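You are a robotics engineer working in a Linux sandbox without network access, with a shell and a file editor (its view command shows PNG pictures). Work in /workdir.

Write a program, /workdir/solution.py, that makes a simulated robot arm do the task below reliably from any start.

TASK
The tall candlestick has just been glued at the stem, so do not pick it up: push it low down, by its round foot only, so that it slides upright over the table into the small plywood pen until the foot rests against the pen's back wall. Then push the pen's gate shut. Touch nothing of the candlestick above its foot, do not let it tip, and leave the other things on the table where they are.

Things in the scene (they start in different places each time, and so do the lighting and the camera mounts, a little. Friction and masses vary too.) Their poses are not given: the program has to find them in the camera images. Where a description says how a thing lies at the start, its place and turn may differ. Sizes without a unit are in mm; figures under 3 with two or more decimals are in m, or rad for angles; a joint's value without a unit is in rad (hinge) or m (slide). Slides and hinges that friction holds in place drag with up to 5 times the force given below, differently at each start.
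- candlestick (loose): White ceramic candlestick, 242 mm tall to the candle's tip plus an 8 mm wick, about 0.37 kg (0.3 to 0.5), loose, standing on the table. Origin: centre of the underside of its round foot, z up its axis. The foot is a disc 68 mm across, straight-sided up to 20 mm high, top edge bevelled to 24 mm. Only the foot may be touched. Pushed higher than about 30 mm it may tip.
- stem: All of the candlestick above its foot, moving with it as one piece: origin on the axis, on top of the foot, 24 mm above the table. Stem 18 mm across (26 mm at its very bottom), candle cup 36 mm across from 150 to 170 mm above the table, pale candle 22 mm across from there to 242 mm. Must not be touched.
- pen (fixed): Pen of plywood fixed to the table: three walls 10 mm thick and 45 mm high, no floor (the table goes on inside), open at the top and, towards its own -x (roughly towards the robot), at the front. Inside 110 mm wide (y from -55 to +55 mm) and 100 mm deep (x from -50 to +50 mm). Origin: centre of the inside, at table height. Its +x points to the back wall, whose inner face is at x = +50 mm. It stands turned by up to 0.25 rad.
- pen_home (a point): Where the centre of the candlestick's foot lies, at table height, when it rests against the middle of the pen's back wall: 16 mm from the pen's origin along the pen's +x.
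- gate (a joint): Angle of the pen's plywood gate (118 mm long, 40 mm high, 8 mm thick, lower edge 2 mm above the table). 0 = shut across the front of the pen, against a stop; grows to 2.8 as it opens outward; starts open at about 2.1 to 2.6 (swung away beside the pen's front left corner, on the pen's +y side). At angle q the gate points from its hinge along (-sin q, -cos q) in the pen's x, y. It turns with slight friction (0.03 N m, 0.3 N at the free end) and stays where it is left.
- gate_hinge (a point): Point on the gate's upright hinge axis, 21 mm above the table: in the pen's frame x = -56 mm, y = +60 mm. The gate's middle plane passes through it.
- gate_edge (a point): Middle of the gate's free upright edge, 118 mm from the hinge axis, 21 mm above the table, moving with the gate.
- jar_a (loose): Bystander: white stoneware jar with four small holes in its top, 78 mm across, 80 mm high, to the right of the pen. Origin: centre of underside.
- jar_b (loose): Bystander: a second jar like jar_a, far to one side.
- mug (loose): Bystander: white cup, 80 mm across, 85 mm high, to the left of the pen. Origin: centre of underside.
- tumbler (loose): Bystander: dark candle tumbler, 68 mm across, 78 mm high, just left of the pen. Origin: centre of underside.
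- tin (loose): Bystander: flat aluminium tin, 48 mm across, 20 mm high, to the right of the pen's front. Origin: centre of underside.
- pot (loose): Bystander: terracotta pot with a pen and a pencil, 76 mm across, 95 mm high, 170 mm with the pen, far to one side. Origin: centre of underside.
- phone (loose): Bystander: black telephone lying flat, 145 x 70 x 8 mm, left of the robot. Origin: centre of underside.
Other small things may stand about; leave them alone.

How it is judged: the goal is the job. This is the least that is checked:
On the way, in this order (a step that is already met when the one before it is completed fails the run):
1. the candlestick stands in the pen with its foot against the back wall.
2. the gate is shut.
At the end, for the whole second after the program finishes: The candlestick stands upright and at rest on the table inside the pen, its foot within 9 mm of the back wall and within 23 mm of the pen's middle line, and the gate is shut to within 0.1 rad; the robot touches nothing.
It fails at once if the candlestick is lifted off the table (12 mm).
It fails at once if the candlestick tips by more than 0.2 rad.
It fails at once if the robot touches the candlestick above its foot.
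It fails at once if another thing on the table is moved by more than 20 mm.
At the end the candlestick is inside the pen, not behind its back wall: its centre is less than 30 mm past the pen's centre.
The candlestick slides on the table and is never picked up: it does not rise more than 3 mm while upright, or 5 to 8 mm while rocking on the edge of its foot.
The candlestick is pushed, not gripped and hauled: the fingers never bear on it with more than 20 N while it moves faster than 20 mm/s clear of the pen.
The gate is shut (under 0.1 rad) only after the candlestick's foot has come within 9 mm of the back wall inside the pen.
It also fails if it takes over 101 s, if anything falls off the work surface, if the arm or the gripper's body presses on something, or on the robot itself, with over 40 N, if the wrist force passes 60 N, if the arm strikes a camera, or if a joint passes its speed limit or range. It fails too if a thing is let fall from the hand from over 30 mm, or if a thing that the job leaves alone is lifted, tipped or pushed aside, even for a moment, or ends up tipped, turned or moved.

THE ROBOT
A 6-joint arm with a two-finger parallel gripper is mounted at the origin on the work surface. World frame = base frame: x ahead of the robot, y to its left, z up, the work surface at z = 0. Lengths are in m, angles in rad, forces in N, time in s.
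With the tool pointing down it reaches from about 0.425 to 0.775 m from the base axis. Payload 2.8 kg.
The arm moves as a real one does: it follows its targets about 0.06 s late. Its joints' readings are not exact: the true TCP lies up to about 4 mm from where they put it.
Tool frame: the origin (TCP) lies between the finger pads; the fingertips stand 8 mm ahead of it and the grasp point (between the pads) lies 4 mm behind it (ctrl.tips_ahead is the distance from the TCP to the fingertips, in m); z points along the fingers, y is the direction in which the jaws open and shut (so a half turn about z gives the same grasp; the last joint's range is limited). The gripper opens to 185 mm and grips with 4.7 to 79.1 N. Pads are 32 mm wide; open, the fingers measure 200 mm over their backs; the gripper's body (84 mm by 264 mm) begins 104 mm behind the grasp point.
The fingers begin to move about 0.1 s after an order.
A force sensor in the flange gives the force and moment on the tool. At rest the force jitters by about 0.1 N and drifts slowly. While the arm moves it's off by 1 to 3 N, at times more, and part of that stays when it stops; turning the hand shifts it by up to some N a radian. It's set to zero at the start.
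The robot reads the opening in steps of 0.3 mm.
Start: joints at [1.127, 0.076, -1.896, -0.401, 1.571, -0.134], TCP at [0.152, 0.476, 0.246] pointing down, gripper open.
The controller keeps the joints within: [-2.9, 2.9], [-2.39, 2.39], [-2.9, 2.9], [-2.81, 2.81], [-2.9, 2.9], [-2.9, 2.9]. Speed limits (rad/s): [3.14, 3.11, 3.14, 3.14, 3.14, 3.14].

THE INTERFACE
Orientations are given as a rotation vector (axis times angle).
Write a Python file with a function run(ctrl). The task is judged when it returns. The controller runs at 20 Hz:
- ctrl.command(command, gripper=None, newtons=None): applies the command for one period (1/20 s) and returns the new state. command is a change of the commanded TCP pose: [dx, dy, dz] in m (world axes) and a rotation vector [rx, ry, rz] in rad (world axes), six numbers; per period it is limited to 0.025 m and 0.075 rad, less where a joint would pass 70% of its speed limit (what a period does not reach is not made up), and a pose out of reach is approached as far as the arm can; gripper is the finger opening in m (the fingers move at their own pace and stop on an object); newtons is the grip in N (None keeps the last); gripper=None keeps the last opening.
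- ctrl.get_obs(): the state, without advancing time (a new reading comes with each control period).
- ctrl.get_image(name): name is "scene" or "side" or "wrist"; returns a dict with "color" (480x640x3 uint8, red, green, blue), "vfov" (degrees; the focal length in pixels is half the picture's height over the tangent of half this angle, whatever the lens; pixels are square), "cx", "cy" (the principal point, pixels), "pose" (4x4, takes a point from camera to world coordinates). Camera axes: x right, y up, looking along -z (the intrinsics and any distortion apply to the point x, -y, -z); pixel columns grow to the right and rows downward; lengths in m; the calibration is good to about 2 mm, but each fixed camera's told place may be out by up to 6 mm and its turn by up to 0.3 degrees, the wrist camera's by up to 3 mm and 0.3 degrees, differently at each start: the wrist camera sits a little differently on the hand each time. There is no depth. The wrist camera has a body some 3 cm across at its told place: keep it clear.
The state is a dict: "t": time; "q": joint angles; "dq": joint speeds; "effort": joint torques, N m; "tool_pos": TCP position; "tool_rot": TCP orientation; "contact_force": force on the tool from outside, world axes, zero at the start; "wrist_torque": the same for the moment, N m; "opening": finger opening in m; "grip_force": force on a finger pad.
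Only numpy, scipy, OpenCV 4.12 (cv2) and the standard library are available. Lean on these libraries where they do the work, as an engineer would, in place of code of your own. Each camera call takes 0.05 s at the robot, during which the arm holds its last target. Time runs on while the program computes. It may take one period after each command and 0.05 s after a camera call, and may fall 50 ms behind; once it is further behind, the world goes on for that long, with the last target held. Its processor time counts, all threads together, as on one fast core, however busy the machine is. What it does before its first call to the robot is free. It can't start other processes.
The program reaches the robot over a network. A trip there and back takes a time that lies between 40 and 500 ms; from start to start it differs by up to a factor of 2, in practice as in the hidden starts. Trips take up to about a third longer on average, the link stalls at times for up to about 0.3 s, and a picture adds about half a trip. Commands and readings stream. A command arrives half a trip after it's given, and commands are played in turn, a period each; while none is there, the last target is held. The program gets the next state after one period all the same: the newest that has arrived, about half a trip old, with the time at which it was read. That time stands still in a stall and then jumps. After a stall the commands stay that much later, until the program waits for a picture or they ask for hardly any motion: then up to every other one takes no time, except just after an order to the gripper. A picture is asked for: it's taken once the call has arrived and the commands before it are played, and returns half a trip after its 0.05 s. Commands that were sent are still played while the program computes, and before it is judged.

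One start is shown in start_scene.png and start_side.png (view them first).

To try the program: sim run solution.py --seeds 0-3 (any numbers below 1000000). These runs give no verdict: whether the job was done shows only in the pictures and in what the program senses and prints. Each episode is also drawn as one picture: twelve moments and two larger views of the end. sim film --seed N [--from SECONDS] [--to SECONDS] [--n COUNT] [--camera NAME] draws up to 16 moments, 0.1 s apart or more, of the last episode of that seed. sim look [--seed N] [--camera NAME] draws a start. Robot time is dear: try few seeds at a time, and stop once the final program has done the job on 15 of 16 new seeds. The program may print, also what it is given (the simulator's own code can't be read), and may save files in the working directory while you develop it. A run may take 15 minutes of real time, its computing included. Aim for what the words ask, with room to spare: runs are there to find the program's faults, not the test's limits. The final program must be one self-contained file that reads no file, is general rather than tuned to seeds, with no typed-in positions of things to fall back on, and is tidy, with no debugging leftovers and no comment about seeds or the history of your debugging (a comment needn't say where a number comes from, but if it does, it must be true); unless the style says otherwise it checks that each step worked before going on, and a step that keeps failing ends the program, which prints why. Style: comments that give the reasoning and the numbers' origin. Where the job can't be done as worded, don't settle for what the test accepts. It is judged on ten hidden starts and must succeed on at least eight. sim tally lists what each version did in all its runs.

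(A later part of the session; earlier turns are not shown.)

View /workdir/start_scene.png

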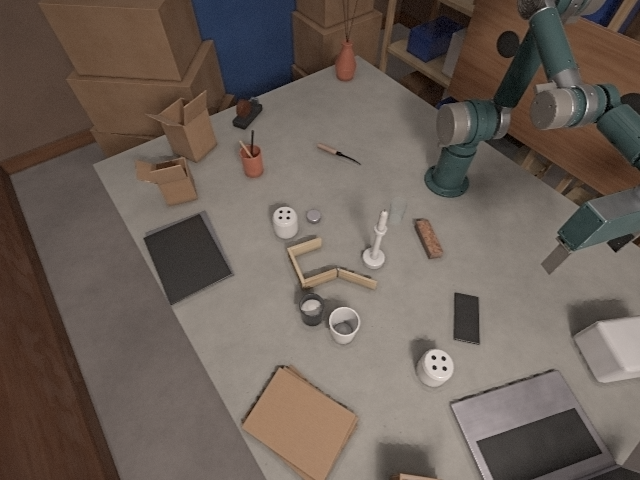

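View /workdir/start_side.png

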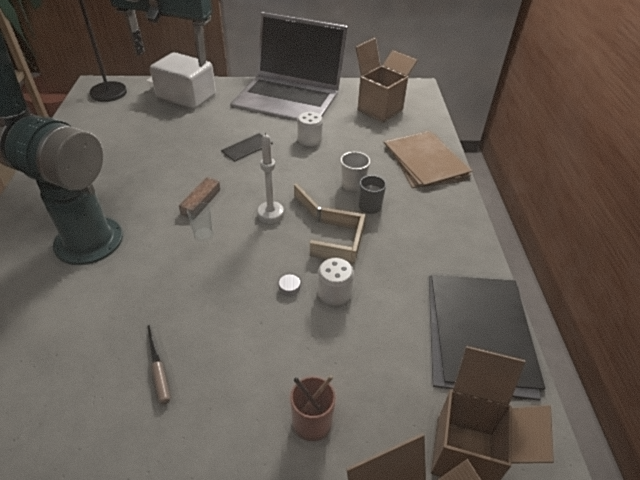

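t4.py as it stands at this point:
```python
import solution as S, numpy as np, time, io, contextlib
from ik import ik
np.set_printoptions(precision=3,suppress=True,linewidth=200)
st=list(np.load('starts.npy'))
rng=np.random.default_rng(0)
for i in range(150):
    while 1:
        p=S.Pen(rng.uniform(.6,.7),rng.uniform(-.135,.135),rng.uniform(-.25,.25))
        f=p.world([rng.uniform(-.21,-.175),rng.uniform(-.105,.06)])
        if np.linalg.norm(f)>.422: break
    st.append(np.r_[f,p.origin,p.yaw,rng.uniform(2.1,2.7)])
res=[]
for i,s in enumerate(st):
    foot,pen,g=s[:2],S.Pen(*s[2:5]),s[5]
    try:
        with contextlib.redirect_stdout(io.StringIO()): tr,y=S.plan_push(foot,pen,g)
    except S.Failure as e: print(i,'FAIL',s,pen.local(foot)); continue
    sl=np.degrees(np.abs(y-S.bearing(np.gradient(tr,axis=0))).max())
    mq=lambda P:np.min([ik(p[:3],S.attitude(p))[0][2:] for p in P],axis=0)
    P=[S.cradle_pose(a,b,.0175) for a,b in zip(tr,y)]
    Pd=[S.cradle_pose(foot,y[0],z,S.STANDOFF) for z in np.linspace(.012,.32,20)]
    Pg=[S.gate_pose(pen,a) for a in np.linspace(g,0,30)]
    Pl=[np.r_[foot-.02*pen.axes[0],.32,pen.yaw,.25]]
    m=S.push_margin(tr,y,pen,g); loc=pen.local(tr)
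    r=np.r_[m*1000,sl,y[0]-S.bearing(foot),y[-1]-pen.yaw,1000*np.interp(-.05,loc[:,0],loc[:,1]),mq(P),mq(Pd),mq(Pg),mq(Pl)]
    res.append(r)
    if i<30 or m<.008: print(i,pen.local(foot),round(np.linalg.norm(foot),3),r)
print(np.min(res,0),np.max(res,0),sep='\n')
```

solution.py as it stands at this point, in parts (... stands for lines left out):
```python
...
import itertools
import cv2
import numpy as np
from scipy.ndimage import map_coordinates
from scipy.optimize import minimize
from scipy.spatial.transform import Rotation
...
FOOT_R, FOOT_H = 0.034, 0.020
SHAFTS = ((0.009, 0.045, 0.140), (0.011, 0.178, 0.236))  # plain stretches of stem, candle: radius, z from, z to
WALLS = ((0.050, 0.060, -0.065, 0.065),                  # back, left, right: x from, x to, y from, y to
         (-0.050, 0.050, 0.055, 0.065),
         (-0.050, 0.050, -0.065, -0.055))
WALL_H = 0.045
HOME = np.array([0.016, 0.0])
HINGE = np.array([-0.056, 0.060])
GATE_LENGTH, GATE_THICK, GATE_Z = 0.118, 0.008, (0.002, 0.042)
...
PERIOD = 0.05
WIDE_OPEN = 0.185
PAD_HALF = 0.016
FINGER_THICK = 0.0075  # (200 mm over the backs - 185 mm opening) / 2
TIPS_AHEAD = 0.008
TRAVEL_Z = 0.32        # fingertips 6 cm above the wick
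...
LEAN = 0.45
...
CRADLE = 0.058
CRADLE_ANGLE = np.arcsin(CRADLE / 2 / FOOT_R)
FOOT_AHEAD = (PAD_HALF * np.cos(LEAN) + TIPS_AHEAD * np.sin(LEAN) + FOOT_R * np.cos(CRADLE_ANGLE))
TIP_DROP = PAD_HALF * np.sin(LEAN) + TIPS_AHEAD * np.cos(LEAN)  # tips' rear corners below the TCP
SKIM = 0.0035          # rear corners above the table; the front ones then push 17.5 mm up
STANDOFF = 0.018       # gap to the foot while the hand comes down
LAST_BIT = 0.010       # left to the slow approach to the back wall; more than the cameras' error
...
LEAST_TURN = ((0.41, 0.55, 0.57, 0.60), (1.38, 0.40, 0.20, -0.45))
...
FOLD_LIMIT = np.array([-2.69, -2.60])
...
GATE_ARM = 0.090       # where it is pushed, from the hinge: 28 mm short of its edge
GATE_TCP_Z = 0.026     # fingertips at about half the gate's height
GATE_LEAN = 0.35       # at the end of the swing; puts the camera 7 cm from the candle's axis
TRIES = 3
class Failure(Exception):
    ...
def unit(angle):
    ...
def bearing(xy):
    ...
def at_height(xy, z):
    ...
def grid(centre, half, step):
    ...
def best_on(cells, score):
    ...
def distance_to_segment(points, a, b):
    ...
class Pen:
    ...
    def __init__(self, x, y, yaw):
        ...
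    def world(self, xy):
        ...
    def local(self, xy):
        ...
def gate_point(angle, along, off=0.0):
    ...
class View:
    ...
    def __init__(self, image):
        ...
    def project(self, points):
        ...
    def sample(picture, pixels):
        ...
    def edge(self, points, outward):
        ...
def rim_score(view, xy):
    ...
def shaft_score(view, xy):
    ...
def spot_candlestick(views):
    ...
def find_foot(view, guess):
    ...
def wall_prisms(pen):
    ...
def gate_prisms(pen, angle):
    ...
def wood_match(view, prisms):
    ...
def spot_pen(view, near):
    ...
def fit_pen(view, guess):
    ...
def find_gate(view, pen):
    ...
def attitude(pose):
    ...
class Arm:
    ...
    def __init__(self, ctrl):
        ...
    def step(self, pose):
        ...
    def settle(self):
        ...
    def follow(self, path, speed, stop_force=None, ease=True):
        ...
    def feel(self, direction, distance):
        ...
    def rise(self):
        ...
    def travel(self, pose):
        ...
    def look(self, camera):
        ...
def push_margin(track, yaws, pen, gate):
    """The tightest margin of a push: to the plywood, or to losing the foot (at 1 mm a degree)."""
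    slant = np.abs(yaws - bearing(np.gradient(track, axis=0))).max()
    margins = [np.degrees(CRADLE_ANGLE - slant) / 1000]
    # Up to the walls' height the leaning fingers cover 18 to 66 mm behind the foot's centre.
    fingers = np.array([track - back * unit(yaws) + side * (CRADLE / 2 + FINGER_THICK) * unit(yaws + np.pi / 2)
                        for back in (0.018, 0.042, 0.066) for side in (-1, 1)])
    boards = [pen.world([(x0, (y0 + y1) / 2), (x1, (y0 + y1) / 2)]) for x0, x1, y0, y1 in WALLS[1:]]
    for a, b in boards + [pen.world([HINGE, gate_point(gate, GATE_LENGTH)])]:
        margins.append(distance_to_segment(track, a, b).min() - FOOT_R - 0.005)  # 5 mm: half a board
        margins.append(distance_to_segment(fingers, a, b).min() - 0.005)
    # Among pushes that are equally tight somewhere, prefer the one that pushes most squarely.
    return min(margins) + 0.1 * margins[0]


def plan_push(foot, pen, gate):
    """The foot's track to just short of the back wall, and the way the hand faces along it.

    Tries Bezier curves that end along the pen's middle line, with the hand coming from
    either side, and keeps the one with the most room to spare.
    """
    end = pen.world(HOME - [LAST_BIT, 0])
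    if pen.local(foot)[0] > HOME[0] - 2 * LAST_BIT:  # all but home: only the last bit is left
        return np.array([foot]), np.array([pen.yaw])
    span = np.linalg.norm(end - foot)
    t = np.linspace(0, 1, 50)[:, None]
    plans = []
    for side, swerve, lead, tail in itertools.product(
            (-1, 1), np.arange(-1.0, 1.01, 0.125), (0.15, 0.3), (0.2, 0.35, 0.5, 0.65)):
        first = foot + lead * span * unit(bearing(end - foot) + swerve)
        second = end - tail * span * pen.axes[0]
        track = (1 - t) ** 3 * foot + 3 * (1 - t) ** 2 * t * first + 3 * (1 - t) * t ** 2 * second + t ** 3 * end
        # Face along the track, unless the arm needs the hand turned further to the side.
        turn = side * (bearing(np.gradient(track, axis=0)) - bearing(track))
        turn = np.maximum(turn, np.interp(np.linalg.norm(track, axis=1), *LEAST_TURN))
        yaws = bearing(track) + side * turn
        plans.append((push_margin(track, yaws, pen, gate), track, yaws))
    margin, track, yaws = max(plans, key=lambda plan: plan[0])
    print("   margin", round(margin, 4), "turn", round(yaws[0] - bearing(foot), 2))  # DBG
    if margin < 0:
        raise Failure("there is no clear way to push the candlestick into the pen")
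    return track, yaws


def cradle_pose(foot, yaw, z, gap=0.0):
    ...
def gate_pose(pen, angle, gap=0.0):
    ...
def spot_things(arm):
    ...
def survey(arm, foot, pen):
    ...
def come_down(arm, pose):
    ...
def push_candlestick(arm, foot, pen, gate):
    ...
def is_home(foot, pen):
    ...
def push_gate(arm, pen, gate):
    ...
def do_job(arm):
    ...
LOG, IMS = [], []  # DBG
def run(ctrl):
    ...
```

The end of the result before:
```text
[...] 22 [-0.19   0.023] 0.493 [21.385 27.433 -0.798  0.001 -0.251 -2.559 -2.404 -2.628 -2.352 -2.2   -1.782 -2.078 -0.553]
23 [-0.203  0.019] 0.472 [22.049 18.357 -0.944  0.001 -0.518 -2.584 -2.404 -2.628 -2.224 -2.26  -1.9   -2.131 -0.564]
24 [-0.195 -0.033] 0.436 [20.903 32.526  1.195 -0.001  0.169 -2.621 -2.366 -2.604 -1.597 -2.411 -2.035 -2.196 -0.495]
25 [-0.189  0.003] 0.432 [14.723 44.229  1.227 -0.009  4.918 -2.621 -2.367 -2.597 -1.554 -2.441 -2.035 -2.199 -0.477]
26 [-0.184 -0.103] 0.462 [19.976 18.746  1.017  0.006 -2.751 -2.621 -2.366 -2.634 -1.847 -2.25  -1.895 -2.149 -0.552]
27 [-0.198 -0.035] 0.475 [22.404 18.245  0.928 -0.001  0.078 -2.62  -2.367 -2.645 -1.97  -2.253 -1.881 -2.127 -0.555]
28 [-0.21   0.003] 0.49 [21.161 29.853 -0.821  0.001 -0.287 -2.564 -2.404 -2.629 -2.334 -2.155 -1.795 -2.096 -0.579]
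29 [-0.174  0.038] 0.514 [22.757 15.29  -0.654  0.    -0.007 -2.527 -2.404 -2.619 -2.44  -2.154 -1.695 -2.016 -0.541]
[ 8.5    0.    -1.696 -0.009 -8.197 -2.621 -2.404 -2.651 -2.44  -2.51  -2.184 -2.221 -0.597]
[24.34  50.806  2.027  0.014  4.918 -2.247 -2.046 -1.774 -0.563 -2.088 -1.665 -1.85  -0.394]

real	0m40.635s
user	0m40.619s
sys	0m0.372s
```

```bash
cd /workdir; python3 - <<'E'
s=open('solution.py').read()
s=s.replace('''    # Among pushes that are equally tight somewhere, prefer the one that pushes most squarely.
    return min(margins) + 0.1 * margins[0]
''','''    return min(margins), margins[0]
''')
s=s.replace('''"""The tightest margin of a push: to the plywood, or to losing the foot (at 1 mm a degree)."""''','''"""A push's tightest margin of all, and its margin to losing the foot (counted at 1 mm a degree)."""''')
s=s.replace('''        plans.append((push_margin(track, yaws, pen, gate), track, yaws))
    margin, track, yaws = max(''','''        margin, hold = push_margin(track, yaws, pen, gate)
        # Of pushes with much the same margin, prefer the squarer one and the one with less turning.
        plans.append((margin + 0.1 * hold - 0.005 * np.ptp(yaws), margin, track, yaws))
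    _, margin, track, yaws = max(''')
open('solution.py','w').write(s)
E
sed -i 's/m=S.push_margin(tr,y,pen,g);/m=S.push_margin(tr,y,pen,g)[0];/' t4.py; python3 t4.py | tail -4; sim run solution.py --seeds 0
```

```text
29 [-0.174  0.038] 0.514 [18.433 15.29  -0.654  0.    -0.007 -2.527 -2.404 -2.619 -2.44  -2.154 -1.695 -2.016 -0.541]
64 [-0.182 -0.024] 0.427 [ 7.727 50.806 -1.263  0.014 -8.197 -2.602 -2.404 -2.598 -1.845 -2.476 -2.145 -2.215 -0.501]
[ 7.727  0.    -1.282 -0.009 -8.197 -2.621 -2.404 -2.651 -2.44  -2.51  -2.184 -2.221 -0.597]
[18.493 50.806  1.423  0.014  4.918 -2.197 -1.939 -2.195 -1.128 -2.088 -1.665 -1.85  -0.394]
seed 0: ran (83.63 s, 0.78 s of it while the program computed)
  peaks (forces smoothed over 0.04 s; joint_speed as a share of its limit): {'wrist_N': 19.37, 'joint_speed': 0.58}
  printed:
       spot [ 0.502 -0.092] 0.8843629548559255 [ 0.692 -0.03 ] -0.10000000000000009 0.6385685
       foot [ 0.5053 -0.0844] 0.97
       pen [ 0.6863 -0.0321 -0.0696] 0.89
       gate 2.3 [1.32365e+03 8.60000e-01]
       margin 0.0163 turn 0.82
       touch 15.4667 [ 0.463  -0.1164  0.0144] 0.0017
       foot [ 0.5308 -0.0647] 0.64
       in cradle [-0.0064 -0.0003]
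       foot [ 0.564  -0.0437] 0.78
       in cradle [-0.007   0.0001]
       foot [ 0.6114 -0.0326] 0.76
       in cradle [-0.0063 -0.0002]
    The push met resistance; backing off.
       foot [ 0.6766 -0.0311] 0.99
       pen [ 0.6899 -0.0341 -0.0693] 0.75
       gate 2.27 [195.58   0.63]
       short, aside 0.0294 -0.002
       margin 0.0122 turn -0.13
       touch 46.0 [ 0.6242 -0.0215  0.0146] 0.0018
       foot [ 0.6896 -0.0328] 0.82
       in cradle [-0.0064  0.0012]
       touch 55.275 [ 0.6752 -0.0319  0.02  ] -0.0
       foot [ 0.7027 -0.0335] 0.94
       pen [ 0.6898 -0.034  -0.0661] 0.76
       gate 2.28 [181.56   0.61]
       short, aside 0.0032 -0.0013
       touch 77.7083 [ 0.6109 -0.0557  0.0266] 0.0009
       foot [ 0.7027 -0.0335] 0.93
       pen [ 0.6858 -0.0342 -0.0686] 0.77
       gate -0.06 [859.14   0.86]
       short, aside -0.0008 -0.0018
    Done: foot -0.8 mm from the back wall, 1.8 mm off the middle, gate at -0.06 rad.
       id 537665
seed 0 drawn, picture: /workdir/pics/film_33_0.png
1 run
```

View /workdir/pics/film_33_0.png

```bash
cd /workdir; cat > show.py <<'E'
import pickle,sys,numpy as np,cv2
np.set_printoptions(precision=1,suppress=True,linewidth=200)
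L,I=pickle.load(open(f'data/r{sys.argv[1]}.pkl','rb'))
I=[i['color'][...,::-1] for i in I[2:]]; I+=[I[0]*0]*(-len(I)%3)
cv2.imwrite('m1.png',np.vstack([np.hstack(I[i:i+3]) for i in range(0,len(I),3)]))
for a in sys.argv[2:]:
    t0,t1,n=map(float,a.split(':'))
    for p,s in [l for l in L if t0<=l[1]['t']<=t1][::int(n)]: print('%.2f'%s['t'],p[:3]*1000,s['tool_pos']*1000,s['contact_force'],'%.1f %.1f'%(s['opening']*1000,s['grip_force']))
    print()
E
python3 show.py 537665 14:17:2 17:33:4 53:57:3 76:79:2
```

View /workdir/m1.png

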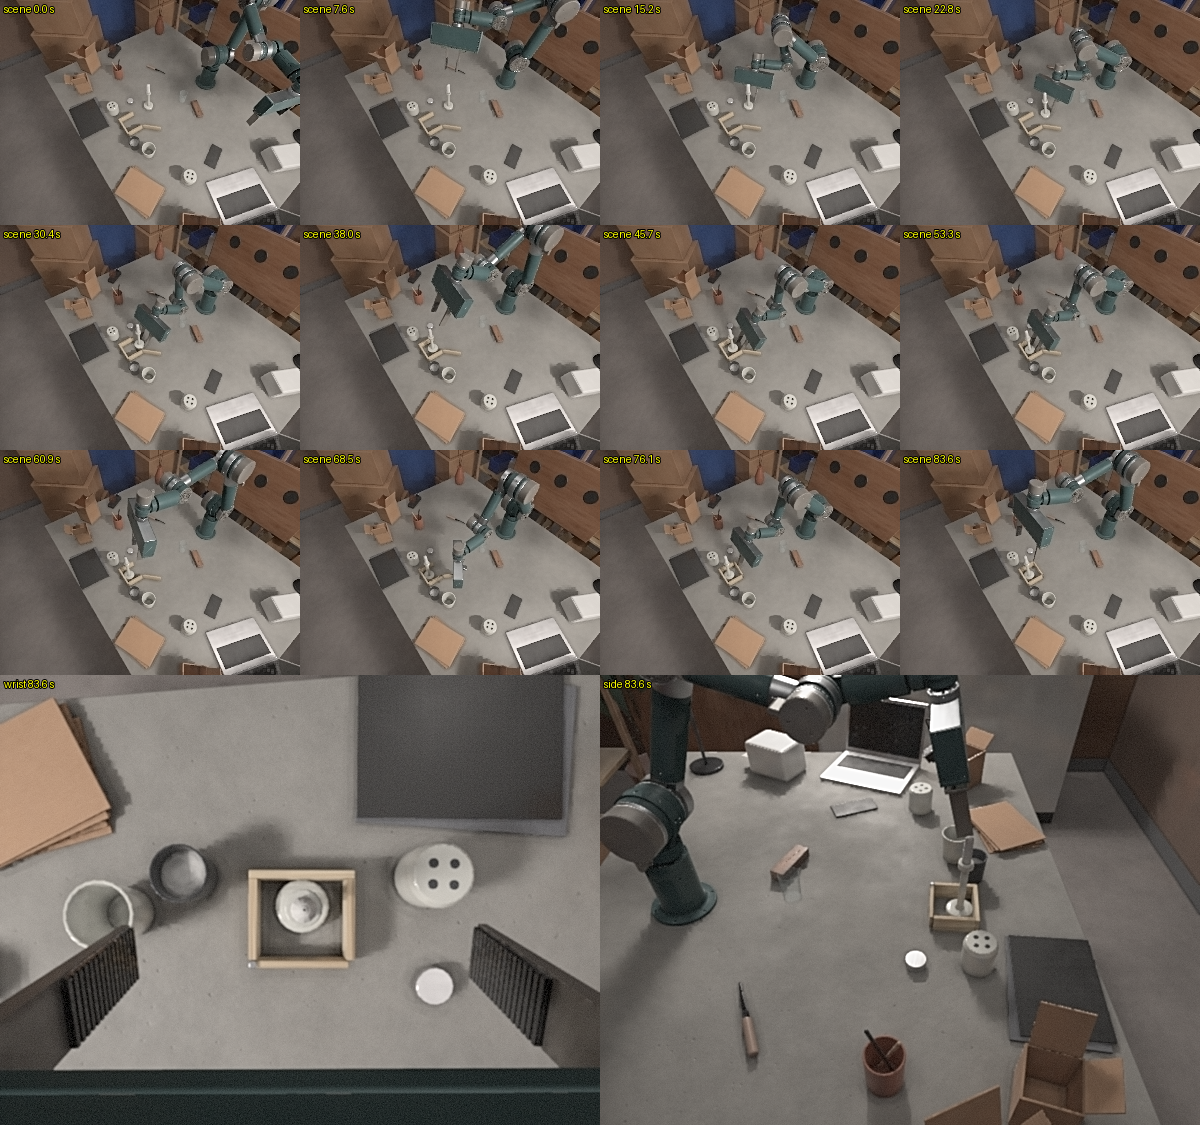

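```text
14.02 [ 462.6 -116.8   17. ] [ 462.8 -116.4   18.4] [ 3.7 -2.5  4.5] 58.0 0.0
14.12 [ 462.6 -116.8   16.7] [ 462.8 -116.4   18. ] [ 3.6 -2.3  4.3] 58.0 0.0
14.21 [ 462.6 -116.8   16.4] [ 462.8 -116.4   17.8] [ 3.8 -2.5  4.6] 58.0 0.0
14.30 [ 462.6 -116.8   16.2] [ 462.8 -116.4   17.5] [ 3.8 -2.3  4.4] 58.0 0.0
14.41 [ 462.6 -116.8   15.9] [ 462.8 -116.4   17.2] [ 3.8 -2.5  4.4] 58.0 0.0
14.52 [ 462.6 -116.8   15.6] [ 462.8 -116.4   16.9] [ 3.7 -2.5  4.4] 58.0 0.0
14.62 [ 462.6 -116.8   15.3] [ 462.8 -116.4   16.6] [ 3.8 -2.9  4.4] 58.0 0.0
14.70 [ 462.6 -116.8   15. ] [ 462.8 -116.3   16.3] [ 4.  -2.8  4.3] 58.0 0.0
14.82 [ 462.6 -116.8   14.7] [ 462.8 -116.4   16. ] [ 3.8 -2.7  4.1] 58.0 0.0
14.92 [ 462.6 -116.8   14.4] [ 462.8 -116.4   15.7] [ 4.1 -3.   3.9] 58.0 0.0
15.02 [ 462.6 -116.8   14.1] [ 462.8 -116.4   15.4] [ 3.6 -2.8  4. ] 58.0 0.0
15.11 [ 462.6 -116.8   13.8] [ 462.8 -116.4   15.1] [ 4.  -2.5  4.1] 58.0 0.0
15.22 [ 462.6 -116.8   13.5] [ 462.8 -116.4   14.8] [ 3.6 -2.6  5. ] 58.0 0.2
15.32 [ 462.6 -116.8   13.2] [ 462.9 -116.4   14.7] [ 3.1 -2.6  6.3] 58.0 1.0
15.40 [ 462.6 -116.8   12.9] [ 462.9 -116.4   14.5] [ 1.5 -2.6  8.3] 58.0 2.0
15.51 [ 462.6 -116.8   14.4] [ 463.  -116.4   14.4] [-1.1 -2.4 11.9] 58.0 3.9
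15.62 [ 462.6 -116.8   15.7] [ 463.1 -116.4   14.3] [-3.6 -1.7 16.3] 58.0 5.9
15.72 [ 462.6 -116.8   17.6] [ 463.2 -116.5   14.8] [ 4.  -2.3  4.9] 58.0 0.2
15.81 [ 462.6 -116.8   17.9] [ 463.  -116.3   15.3] [ 3.9 -2.7  3.5] 58.0 0.0
15.92 [ 462.6 -116.8   17.9] [ 463.6 -116.8   18.1] [ 4.3 -2.1  3.3] 58.0 0.0
16.01 [ 462.6 -116.8   17.9] [ 464.  -117.1   19.3] [ 3.9 -2.1  3.9] 58.0 0.0
16.11 [ 462.6 -116.8   17.9] [ 463.9 -117.    19.2] [ 3.8 -2.2  3.3] 58.0 0.0
16.23 [ 462.6 -116.8   17.9] [ 463.8 -116.9   19.1] [ 4.  -2.2  3.4] 58.0 0.0
16.30 [ 462.9 -116.6   17.9] [ 463.8 -116.9   19. ] [ 4.  -2.4  3.4] 58.0 0.0
16.40 [ 463.5 -116.1   17.9] [ 463.6 -116.8   18.9] [ 3.4 -2.6  3.6] 58.0 0.0
16.52 [ 463.9 -115.8   17.9] [ 463.3 -116.6   18.7] [ 4.  -2.   3.8] 58.0 0.0
16.61 [ 465.  -115.    17.9] [ 463.4 -116.3   18.7] [ 4.3 -2.4  3.3] 58.0 0.0
16.70 [ 466.3 -114.1   17.9] [ 463.6 -115.2   18.6] [ 3.6 -2.3  3.4] 58.0 0.0
16.82 [ 467.8 -112.9   17.9] [ 463.9 -113.3   18.5] [ 4.  -2.5  3.4] 58.0 0.0
16.92 [ 469.6 -111.5   17.9] [ 465.5 -112.4   18.7] [ 4.  -3.2  3.3] 58.0 0.0

17.02 [ 471.6 -110.    17.9] [ 468.2 -111.7   19.4] [ 3.4 -3.   4.5] 58.0 0.0
17.22 [ 476.2 -106.5   17.9] [ 472.7 -109.4   20.1] [ 3.6 -3.   3.4] 58.0 0.0
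17.42 [ 481.2 -103.    17.9] [ 477.  -105.7   19.2] [ 3.3 -3.3  2.9] 58.0 0.0
17.61 [486.3 -99.4  17.9] [ 481.5 -102.5   18.2] [ 2.6 -3.9  5.1] 58.0 0.9
17.81 [491.6 -95.5  17.9] [486.1 -98.5  17.2] [ 1.7 -4.2  6.1] 58.0 1.4
18.02 [496.5 -91.5  17.9] [491.7 -94.2  17.8] [ 2.4 -3.   1.4] 58.0 0.9
18.21 [500.5 -88.   17.9] [497.2 -90.8  19.5] [ 1.5 -3.8  2. ] 58.0 0.6
18.38 [503.5 -85.2  17.9] [500.5 -87.9  19.5] [ 2.4 -3.9  5.6] 58.0 1.1
18.60 [505.1 -83.7  17.9] [503.5 -85.2  19. ] [ 0.8 -4.4  7.7] 58.0 1.8
18.81 [506.5 -82.4  17.9] [505.6 -83.2  18.9] [ 1.9 -4.   7.9] 58.0 1.9
19.02 [507.1 -81.8  17.9] [506.9 -81.9  18.8] [ 1.7 -5.6  7.9] 58.0 2.0
19.21 [507.1 -81.8  17.9] [507.3 -81.4  18.8] [ 1.8 -5.1  7.9] 58.0 2.1
19.62 [507.1 -81.7  17.9] [507.3 -81.4  18.8] [ 1.9 -4.9  8.2] 58.0 2.1
19.84 [507.7 -81.2  17.9] [507.4 -81.3  18.8] [ 1.8 -4.7  7.5] 58.0 2.0
20.03 [508.8 -80.1  17.9] [508.  -80.6  18.7] [ 1.7 -4.8  8.1] 58.0 2.1
20.25 [510.3 -78.6  17.9] [509.1 -79.5  18.7] [ 1.4 -4.8  7.9] 58.0 2.1
20.43 [512.1 -76.8  17.9] [510.5 -78.1  18.7] [ 1.9 -5.2  8.1] 58.0 2.1
20.64 [514.1 -74.7  17.9] [512.4 -76.2  18.7] [ 2.2 -5.6  7.7] 58.0 2.1
20.84 [516.3 -72.5  17.9] [514.5 -74.1  18.7] [ 1.6 -5.4  8.6] 58.0 2.1
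21.05 [518.6 -70.2  17.9] [516.8 -71.8  18.7] [ 1.2 -5.3  8.4] 58.0 2.1
21.24 [520.9 -67.9  17.9] [518.9 -69.6  18.7] [ 2.2 -5.4  8.8] 58.0 2.2
21.43 [523.2 -65.6  17.9] [521.2 -67.3  18.7] [ 1.8 -4.8  8.3] 58.0 2.2
21.63 [525.5 -63.4  17.9] [523.5 -65.1  18.7] [ 2.1 -5.4  7.9] 58.0 2.2
21.85 [527.7 -61.4  17.9] [525.9 -62.8  18.7] [ 2.8 -5.4  9.3] 58.0 2.2
22.04 [529.8 -59.6  17.9] [528.1 -60.8  18.7] [ 1.8 -5.4  8.9] 58.0 2.2
22.15 [531.8 -57.9  17.9] [529.2 -59.8  18.7] [ 1.9 -5.4  8. ] 58.0 2.2
22.45 [532.3 -57.6  17.9] [531.2 -58.1  18.7] [ 1.8 -5.4  8.2] 58.0 2.3
22.64 [533.9 -56.2  17.9] [532.3 -57.2  18.7] [ 1.8 -5.8  7.5] 58.0 2.2
22.85 [535.3 -55.2  17.9] [534.1 -55.8  18.7] [ 2.9 -5.2  7.7] 58.0 2.2
23.04 [536.3 -54.4  17.9] [535.4 -54.7  18.7] [ 2.4 -6.3  8.1] 58.0 2.2
23.24 [537.  -53.9  17.9] [536.5 -54.   18.7] [ 2.  -5.9  7.9] 58.0 2.2
23.44 [537.2 -53.8  17.9] [537.1 -53.5  18.7] [ 2.2 -5.3  7.5] 58.0 2.2
23.63 [537.2 -53.8  17.9] [537.4 -53.3  18.7] [ 2.5 -6.   7.5] 58.0 2.2
24.06 [537.3 -53.7  17.9] [537.4 -53.3  18.7] [ 2.4 -6.   7.5] 58.0 2.2
24.06 [537.4 -53.6  17.9] [537.4 -53.3  18.7] [ 2.4 -6.   7.5] 58.0 2.2
24.47 [537.8 -53.3  17.9] [537.4 -53.3  18.7] [ 2.1 -5.9  7.2] 58.0 2.1
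24.68 [538.5 -52.9  17.9] [537.8 -53.1  18.7] [ 2.4 -5.3  7.6] 58.0 2.1
24.87 [539.7 -52.   17.9] [538.5 -52.6  18.7] [ 2.2 -5.7  7.1] 58.0 2.1
25.07 [541.3 -50.9  17.9] [539.7 -51.8  18.7] [ 2.9 -5.9  7.2] 58.0 2.1
25.26 [543.4 -49.6  17.9] [541.1 -50.8  18.7] [ 2.6 -6.5  7.3] 58.0 2.2
25.46 [545.8 -48.2  17.9] [543.1 -49.5  18.7] [ 2.3 -5.8  7.2] 58.0 2.2
25.66 [548.5 -46.7  17.9] [545.4 -48.1  18.7] [ 2.5 -5.7  7.5] 58.0 2.2
25.78 [551.6 -45.1  17.9] [547.  -47.1  18.7] [ 2.6 -5.7  8.2] 58.0 2.2
26.07 [552.4 -44.7  17.9] [550.5 -45.2  18.7] [ 2.6 -6.6  8.6] 58.0 2.3
26.27 [555.9 -43.1  17.9] [552.4 -44.3  18.7] [ 2.1 -6.4  7.8] 58.0 2.2
26.47 [559.5 -41.6  17.9] [555.9 -42.8  18.9] [ 4.1 -6.7  4.9] 58.0 1.8
26.66 [563.2 -40.1  17.9] [559.5 -41.3  19.2] [ 4.1 -5.3  3.4] 58.0 1.4
26.88 [567.  -38.8  17.9] [563.6 -39.7  19.1] [ 3.5 -6.6  4.1] 58.0 1.6
26.92 [568.8 -38.3  17.9] [564.4 -39.4  19.1] [ 3.9 -6.2  3.9] 58.0 1.6
27.26 [570.6 -37.7  17.9] [568.6 -38.   18.9] [ 3.5 -6.2  5.6] 58.0 1.9
27.47 [574.  -36.8  17.9] [570.3 -37.6  18.9] [ 2.9 -6.1  7.1] 58.0 2.0
27.67 [576.9 -36.   17.9] [574.  -36.5  18.9] [ 3.  -6.7  5.4] 58.0 1.8
27.86 [579.3 -35.5  17.9] [576.8 -35.7  18.8] [ 2.8 -7.   7.2] 58.0 2.0
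28.07 [581.  -35.1  17.9] [579.3 -35.   18.7] [ 2.9 -7.1  8.3] 58.0 2.2
28.26 [582.  -34.8  17.9] [581.1 -34.7  18.7] [ 1.9 -6.7  8.4] 58.0 2.3
28.42 [582.2 -34.8  17.9] [581.9 -34.4  18.6] [ 2.2 -6.8  9.5] 58.0 2.3
28.42 [582.2 -34.8  17.9] [581.9 -34.4  18.6] [ 2.2 -6.8  9.5] 58.0 2.3
28.86 [582.2 -34.8  17.9] [582.4 -34.3  18.5] [ 3.2 -6.7  8.9] 58.0 2.3
29.27 [582.6 -34.7  17.9] [582.4 -34.3  18.5] [ 3.  -7.   8.9] 58.0 2.3
29.47 [583.8 -34.5  17.9] [582.8 -34.3  18.5] [ 2.9 -6.7  9. ] 58.0 2.4
29.67 [585.8 -34.1  17.9] [584.2 -34.   18.4] [ 2.6 -7.   8.4] 58.0 2.5
29.85 [588.6 -33.6  17.9] [586.  -33.6  18.3] [ 2.8 -6.3  9. ] 58.0 2.5
30.04 [592.1 -33.   17.9] [588.6 -33.1  18.2] [ 2.4 -7.6  9.6] 58.0 2.6
30.15 [595.3 -32.5  17.9] [590.4 -32.8  18. ] [ 1.9 -7.3 10.4] 58.0 2.7
30.47 [597.5 -32.2  17.9] [593.4 -32.3  17.6] [ 2.3 -7.1  9.4] 58.0 2.8
30.67 [602.6 -31.6  17.9] [596.5 -31.8  17.4] [ 1.6 -7.3 10.8] 58.0 2.9
30.86 [608.1 -31.1  17.9] [601.3 -31.2  17.3] [ 1.8 -7.  10.8] 58.0 2.9
31.07 [614.  -30.6  17.9] [606.9 -30.6  17. ] [ 1.8 -7.6 10.6] 58.0 3.0
31.24 [620.1 -30.2  17.9] [612.  -30.1  16.9] [ 2.7 -6.8  9.7] 58.0 3.0
31.47 [626.2 -30.   17.9] [618.8 -29.7  16.9] [ 1.3 -6.9 10.7] 58.0 3.0
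31.66 [632.1 -29.8  17.9] [624.6 -29.4  16.9] [ 2.7 -7.1  9.2] 58.0 2.9
31.82 [637.8 -29.8  17.9] [629.4 -29.2  17. ] [ 3.7 -7.2  8.1] 58.0 2.7
32.06 [639.1 -29.8  17.9] [636.1 -29.2  17.4] [ 5.6 -7.   2.7] 58.0 1.8
32.26 [644.1 -29.8  17.9] [638.5 -29.2  17.4] [ 4.8 -7.3  1.8] 58.0 1.9
32.46 [646.3 -29.8  17.9] [644.3 -29.3  18.5] [ 5.  -7.3  1.4] 58.0 1.7
32.67 [646.3 -29.8  17.9] [647.1 -29.4  19.4] [ 6.1 -8.3  3.3] 62.0 0.0
32.86 [646.2 -29.8  17.9] [647.1 -29.4  19.4] [ 5.8 -8.1  4. ] 63.9 0.0

53.03 [668.5 -32.3  18.1] [668.8 -30.9  20.1] [ 2.6 -7.4  9.8] 58.0 3.2
53.19 [668.9 -32.4  18.1] [669.3 -30.9  20.1] [ 2.5 -7.4  9.9] 58.0 3.2
53.33 [669.4 -32.4  18.1] [669.7 -31.   20.1] [ 2.6 -7.2 10.1] 58.0 3.2
53.48 [669.8 -32.4  18.1] [670.1 -31.1  20.1] [ 2.1 -6.9 10.3] 58.0 3.2
53.63 [670.3 -32.5  18.1] [670.6 -31.2  20.1] [ 2.5 -7.  10.1] 58.0 3.2
53.76 [670.7 -32.5  18.1] [670.9 -31.2  20.1] [ 2.3 -7.3  9.6] 58.0 3.2
53.93 [671.1 -32.5  18.1] [671.5 -31.3  20.1] [ 2.2 -7.6  9.9] 58.0 3.2
54.08 [671.6 -32.6  18.1] [671.9 -31.4  20.1] [ 2.5 -7.3  9.8] 58.0 3.2
54.23 [672.  -32.6  18.1] [672.3 -31.4  20.1] [ 2.6 -7.6 10.5] 58.0 3.2
54.38 [672.5 -32.6  18.1] [672.8 -31.5  20.1] [ 2.2 -7.3 10.2] 58.0 3.2
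54.52 [672.9 -32.7  18.1] [673.2 -31.6  20.1] [ 2.2 -7.  10.2] 58.0 3.2
54.69 [673.4 -32.7  18.1] [673.7 -31.7  20.1] [ 2.3 -6.9 10. ] 58.0 3.2
54.83 [673.8 -32.7  18.1] [674.1 -31.7  20.1] [ 2.5 -6.9 10.1] 58.0 3.2
54.98 [674.3 -32.7  18.1] [674.6 -31.8  20.1] [ 2.2 -6.9 10. ] 58.0 3.2
55.13 [674.7 -32.8  18.1] [675.  -31.9  20.1] [ 1.1 -7.2 10.2] 58.0 3.6
55.27 [675.1 -32.8  18.1] [675.2 -31.9  20. ] [-3.  -6.2 12.6] 58.0 5.1
55.42 [675.1 -32.8  18.1] [675.4 -31.9  20. ] [-7.5 -5.5 15. ] 58.0 6.8
55.58 [675.1 -32.8  18.1] [675.5 -31.9  19.9] [-9.  -5.6 15.9] 58.0 7.5
55.74 [675.1 -32.8  18.1] [675.3 -31.9  18.7] [ 6.2 -7.6  4.3] 63.9 0.0
55.88 [675.  -32.8  18.1] [675.3 -31.9  18.5] [ 6.  -7.9  3.9] 63.9 0.0
56.02 [673.4 -32.7  18.1] [675.3 -31.9  18.5] [ 5.9 -8.2  4. ] 63.9 0.0
56.18 [670.3 -32.4  18.1] [675.3 -31.9  18.5] [ 5.9 -8.1  3.9] 63.9 0.0
56.33 [666.2 -32.1  18.1] [672.6 -31.5  18.1] [ 6.8 -7.9  3.5] 63.9 0.0
56.48 [662.1 -31.8  18.1] [667.6 -30.7  16.5] [ 6.8 -8.5  4.2] 63.9 0.0
56.63 [658.9 -31.6  18.1] [663.  -30.8  17.1] [ 6.6 -7.3  3.7] 63.9 0.0
56.77 [657.3 -31.4  18.1] [659.9 -31.   18.2] [ 7.1 -8.5  4.4] 63.9 0.0
56.92 [657.2 -31.4  20.1] [657.8 -31.   18.6] [ 6.9 -8.1  3.8] 63.9 0.0

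76.02 [606.7 -55.8  26. ] [606.2 -55.9  26.8] [ 5.4 -8.1  3.2] 0.3 0.4
76.12 [607.  -55.9  26. ] [606.4 -55.8  26.7] [ 5.1 -8.5  3.4] 0.3 0.5
76.22 [607.3 -55.9  26. ] [606.8 -55.6  26.7] [ 5.1 -8.5  2.9] 0.3 0.5
76.32 [607.6 -55.9  26. ] [607.  -55.5  26.7] [ 4.8 -8.4  3. ] 0.3 0.5
76.41 [607.9 -55.9  26. ] [607.3 -55.4  26.7] [ 5.3 -8.2  3. ] 0.3 0.5
76.50 [608.2 -55.9  26. ] [607.6 -55.4  26.7] [ 4.6 -8.5  2.6] 0.3 0.5
76.62 [608.5 -56.   26. ] [608.  -55.3  26.7] [ 4.6 -8.4  2.5] 0.3 0.5
76.72 [608.8 -56.   26. ] [608.2 -55.4  26.7] [ 5.  -8.4  2.6] 0.3 0.5
76.82 [609.1 -56.   26. ] [608.5 -55.4  26.7] [ 5.  -8.1  2.7] 0.3 0.5
76.92 [609.4 -56.   26. ] [608.9 -55.5  26.7] [ 4.7 -8.3  2.1] 0.3 0.5
77.00 [609.7 -56.   26. ] [609.1 -55.5  26.7] [ 4.9 -8.3  2.6] 0.3 0.5
77.12 [610.  -56.1  26. ] [609.5 -55.5  26.8] [ 5.1 -8.7  2.8] 0.3 0.5
77.22 [610.3 -56.1  26. ] [609.7 -55.6  26.8] [ 5.1 -8.1  2.6] 0.3 0.5
77.32 [610.5 -56.1  26. ] [610.  -55.6  26.8] [ 4.5 -8.5  2.6] 0.3 0.5
77.42 [610.8 -56.1  26. ] [610.3 -55.6  26.8] [ 5.  -8.5  2.7] 0.3 0.5
77.51 [611.1 -56.1  26. ] [610.6 -55.6  26.8] [ 4.3 -8.8  2.6] 0.3 0.8
77.62 [611.4 -56.2  26. ] [610.8 -55.7  26.7] [ 1.6 -7.9  4.1] 0.3 2.1
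77.71 [611.7 -56.2  26. ] [610.9 -55.7  26.6] [-0.6 -7.7  4.9] 0.3 3.2
77.79 [610.6 -56.1  26. ] [611.  -55.7  26.5] [-2.6 -8.   6.6] 0.3 4.2
77.92 [608.3 -55.8  26. ] [611.2 -55.8  26.5] [-5.5 -7.6  8.3] 0.3 5.8
78.02 [604.5 -55.4  26. ] [611.2 -55.8  26.5] [-5.5 -7.7  8.8] 0.3 5.9
78.12 [600.3 -55.   26. ] [610.9 -55.7  26.5] [-0.2 -8.2  6.6] 0.3 3.2
78.21 [597.1 -54.7  26. ] [608.9 -55.2  26.7] [ 7.2 -7.8  3.1] 0.3 0.0
78.32 [595.9 -54.6  26. ] [603.  -53.8  25.1] [ 7.  -8.5  2. ] 0.3 0.0
78.42 [595.9 -54.6  28. ] [598.  -52.7  24.4] [ 7.2 -7.2  2.7] 0.3 0.0
78.53 [595.9 -54.6  34. ] [595.8 -52.4  25.2] [ 6.5 -8.1  2.9] 0.3 0.0
78.62 [595.9 -54.6  43.7] [596.1 -52.9  26.8] [ 6.6 -8.2  1.9] 0.3 0.0
78.72 [595.9 -54.6  57. ] [596.8 -53.6  32.1] [ 6.8 -7.3  1.9] 0.3 0.0
78.83 [595.9 -54.6  73.4] [596.4 -53.9  41.1] [ 7.1 -7.7  2.6] 0.3 0.0
78.88 [595.9 -54.6  92.6] [596.4 -54.   47. ] [ 7.2 -7.4  2.4] 0.3 0.0
78.88 [595.9 -54.6 114. ] [596.4 -54.   47. ] [ 7.2 -7.4  2.4] 0.3 0.0
78.88 [595.9 -54.6 136.9] [596.4 -54.   47. ] [ 7.2 -7.4  2.4] 0.3 0.0
```

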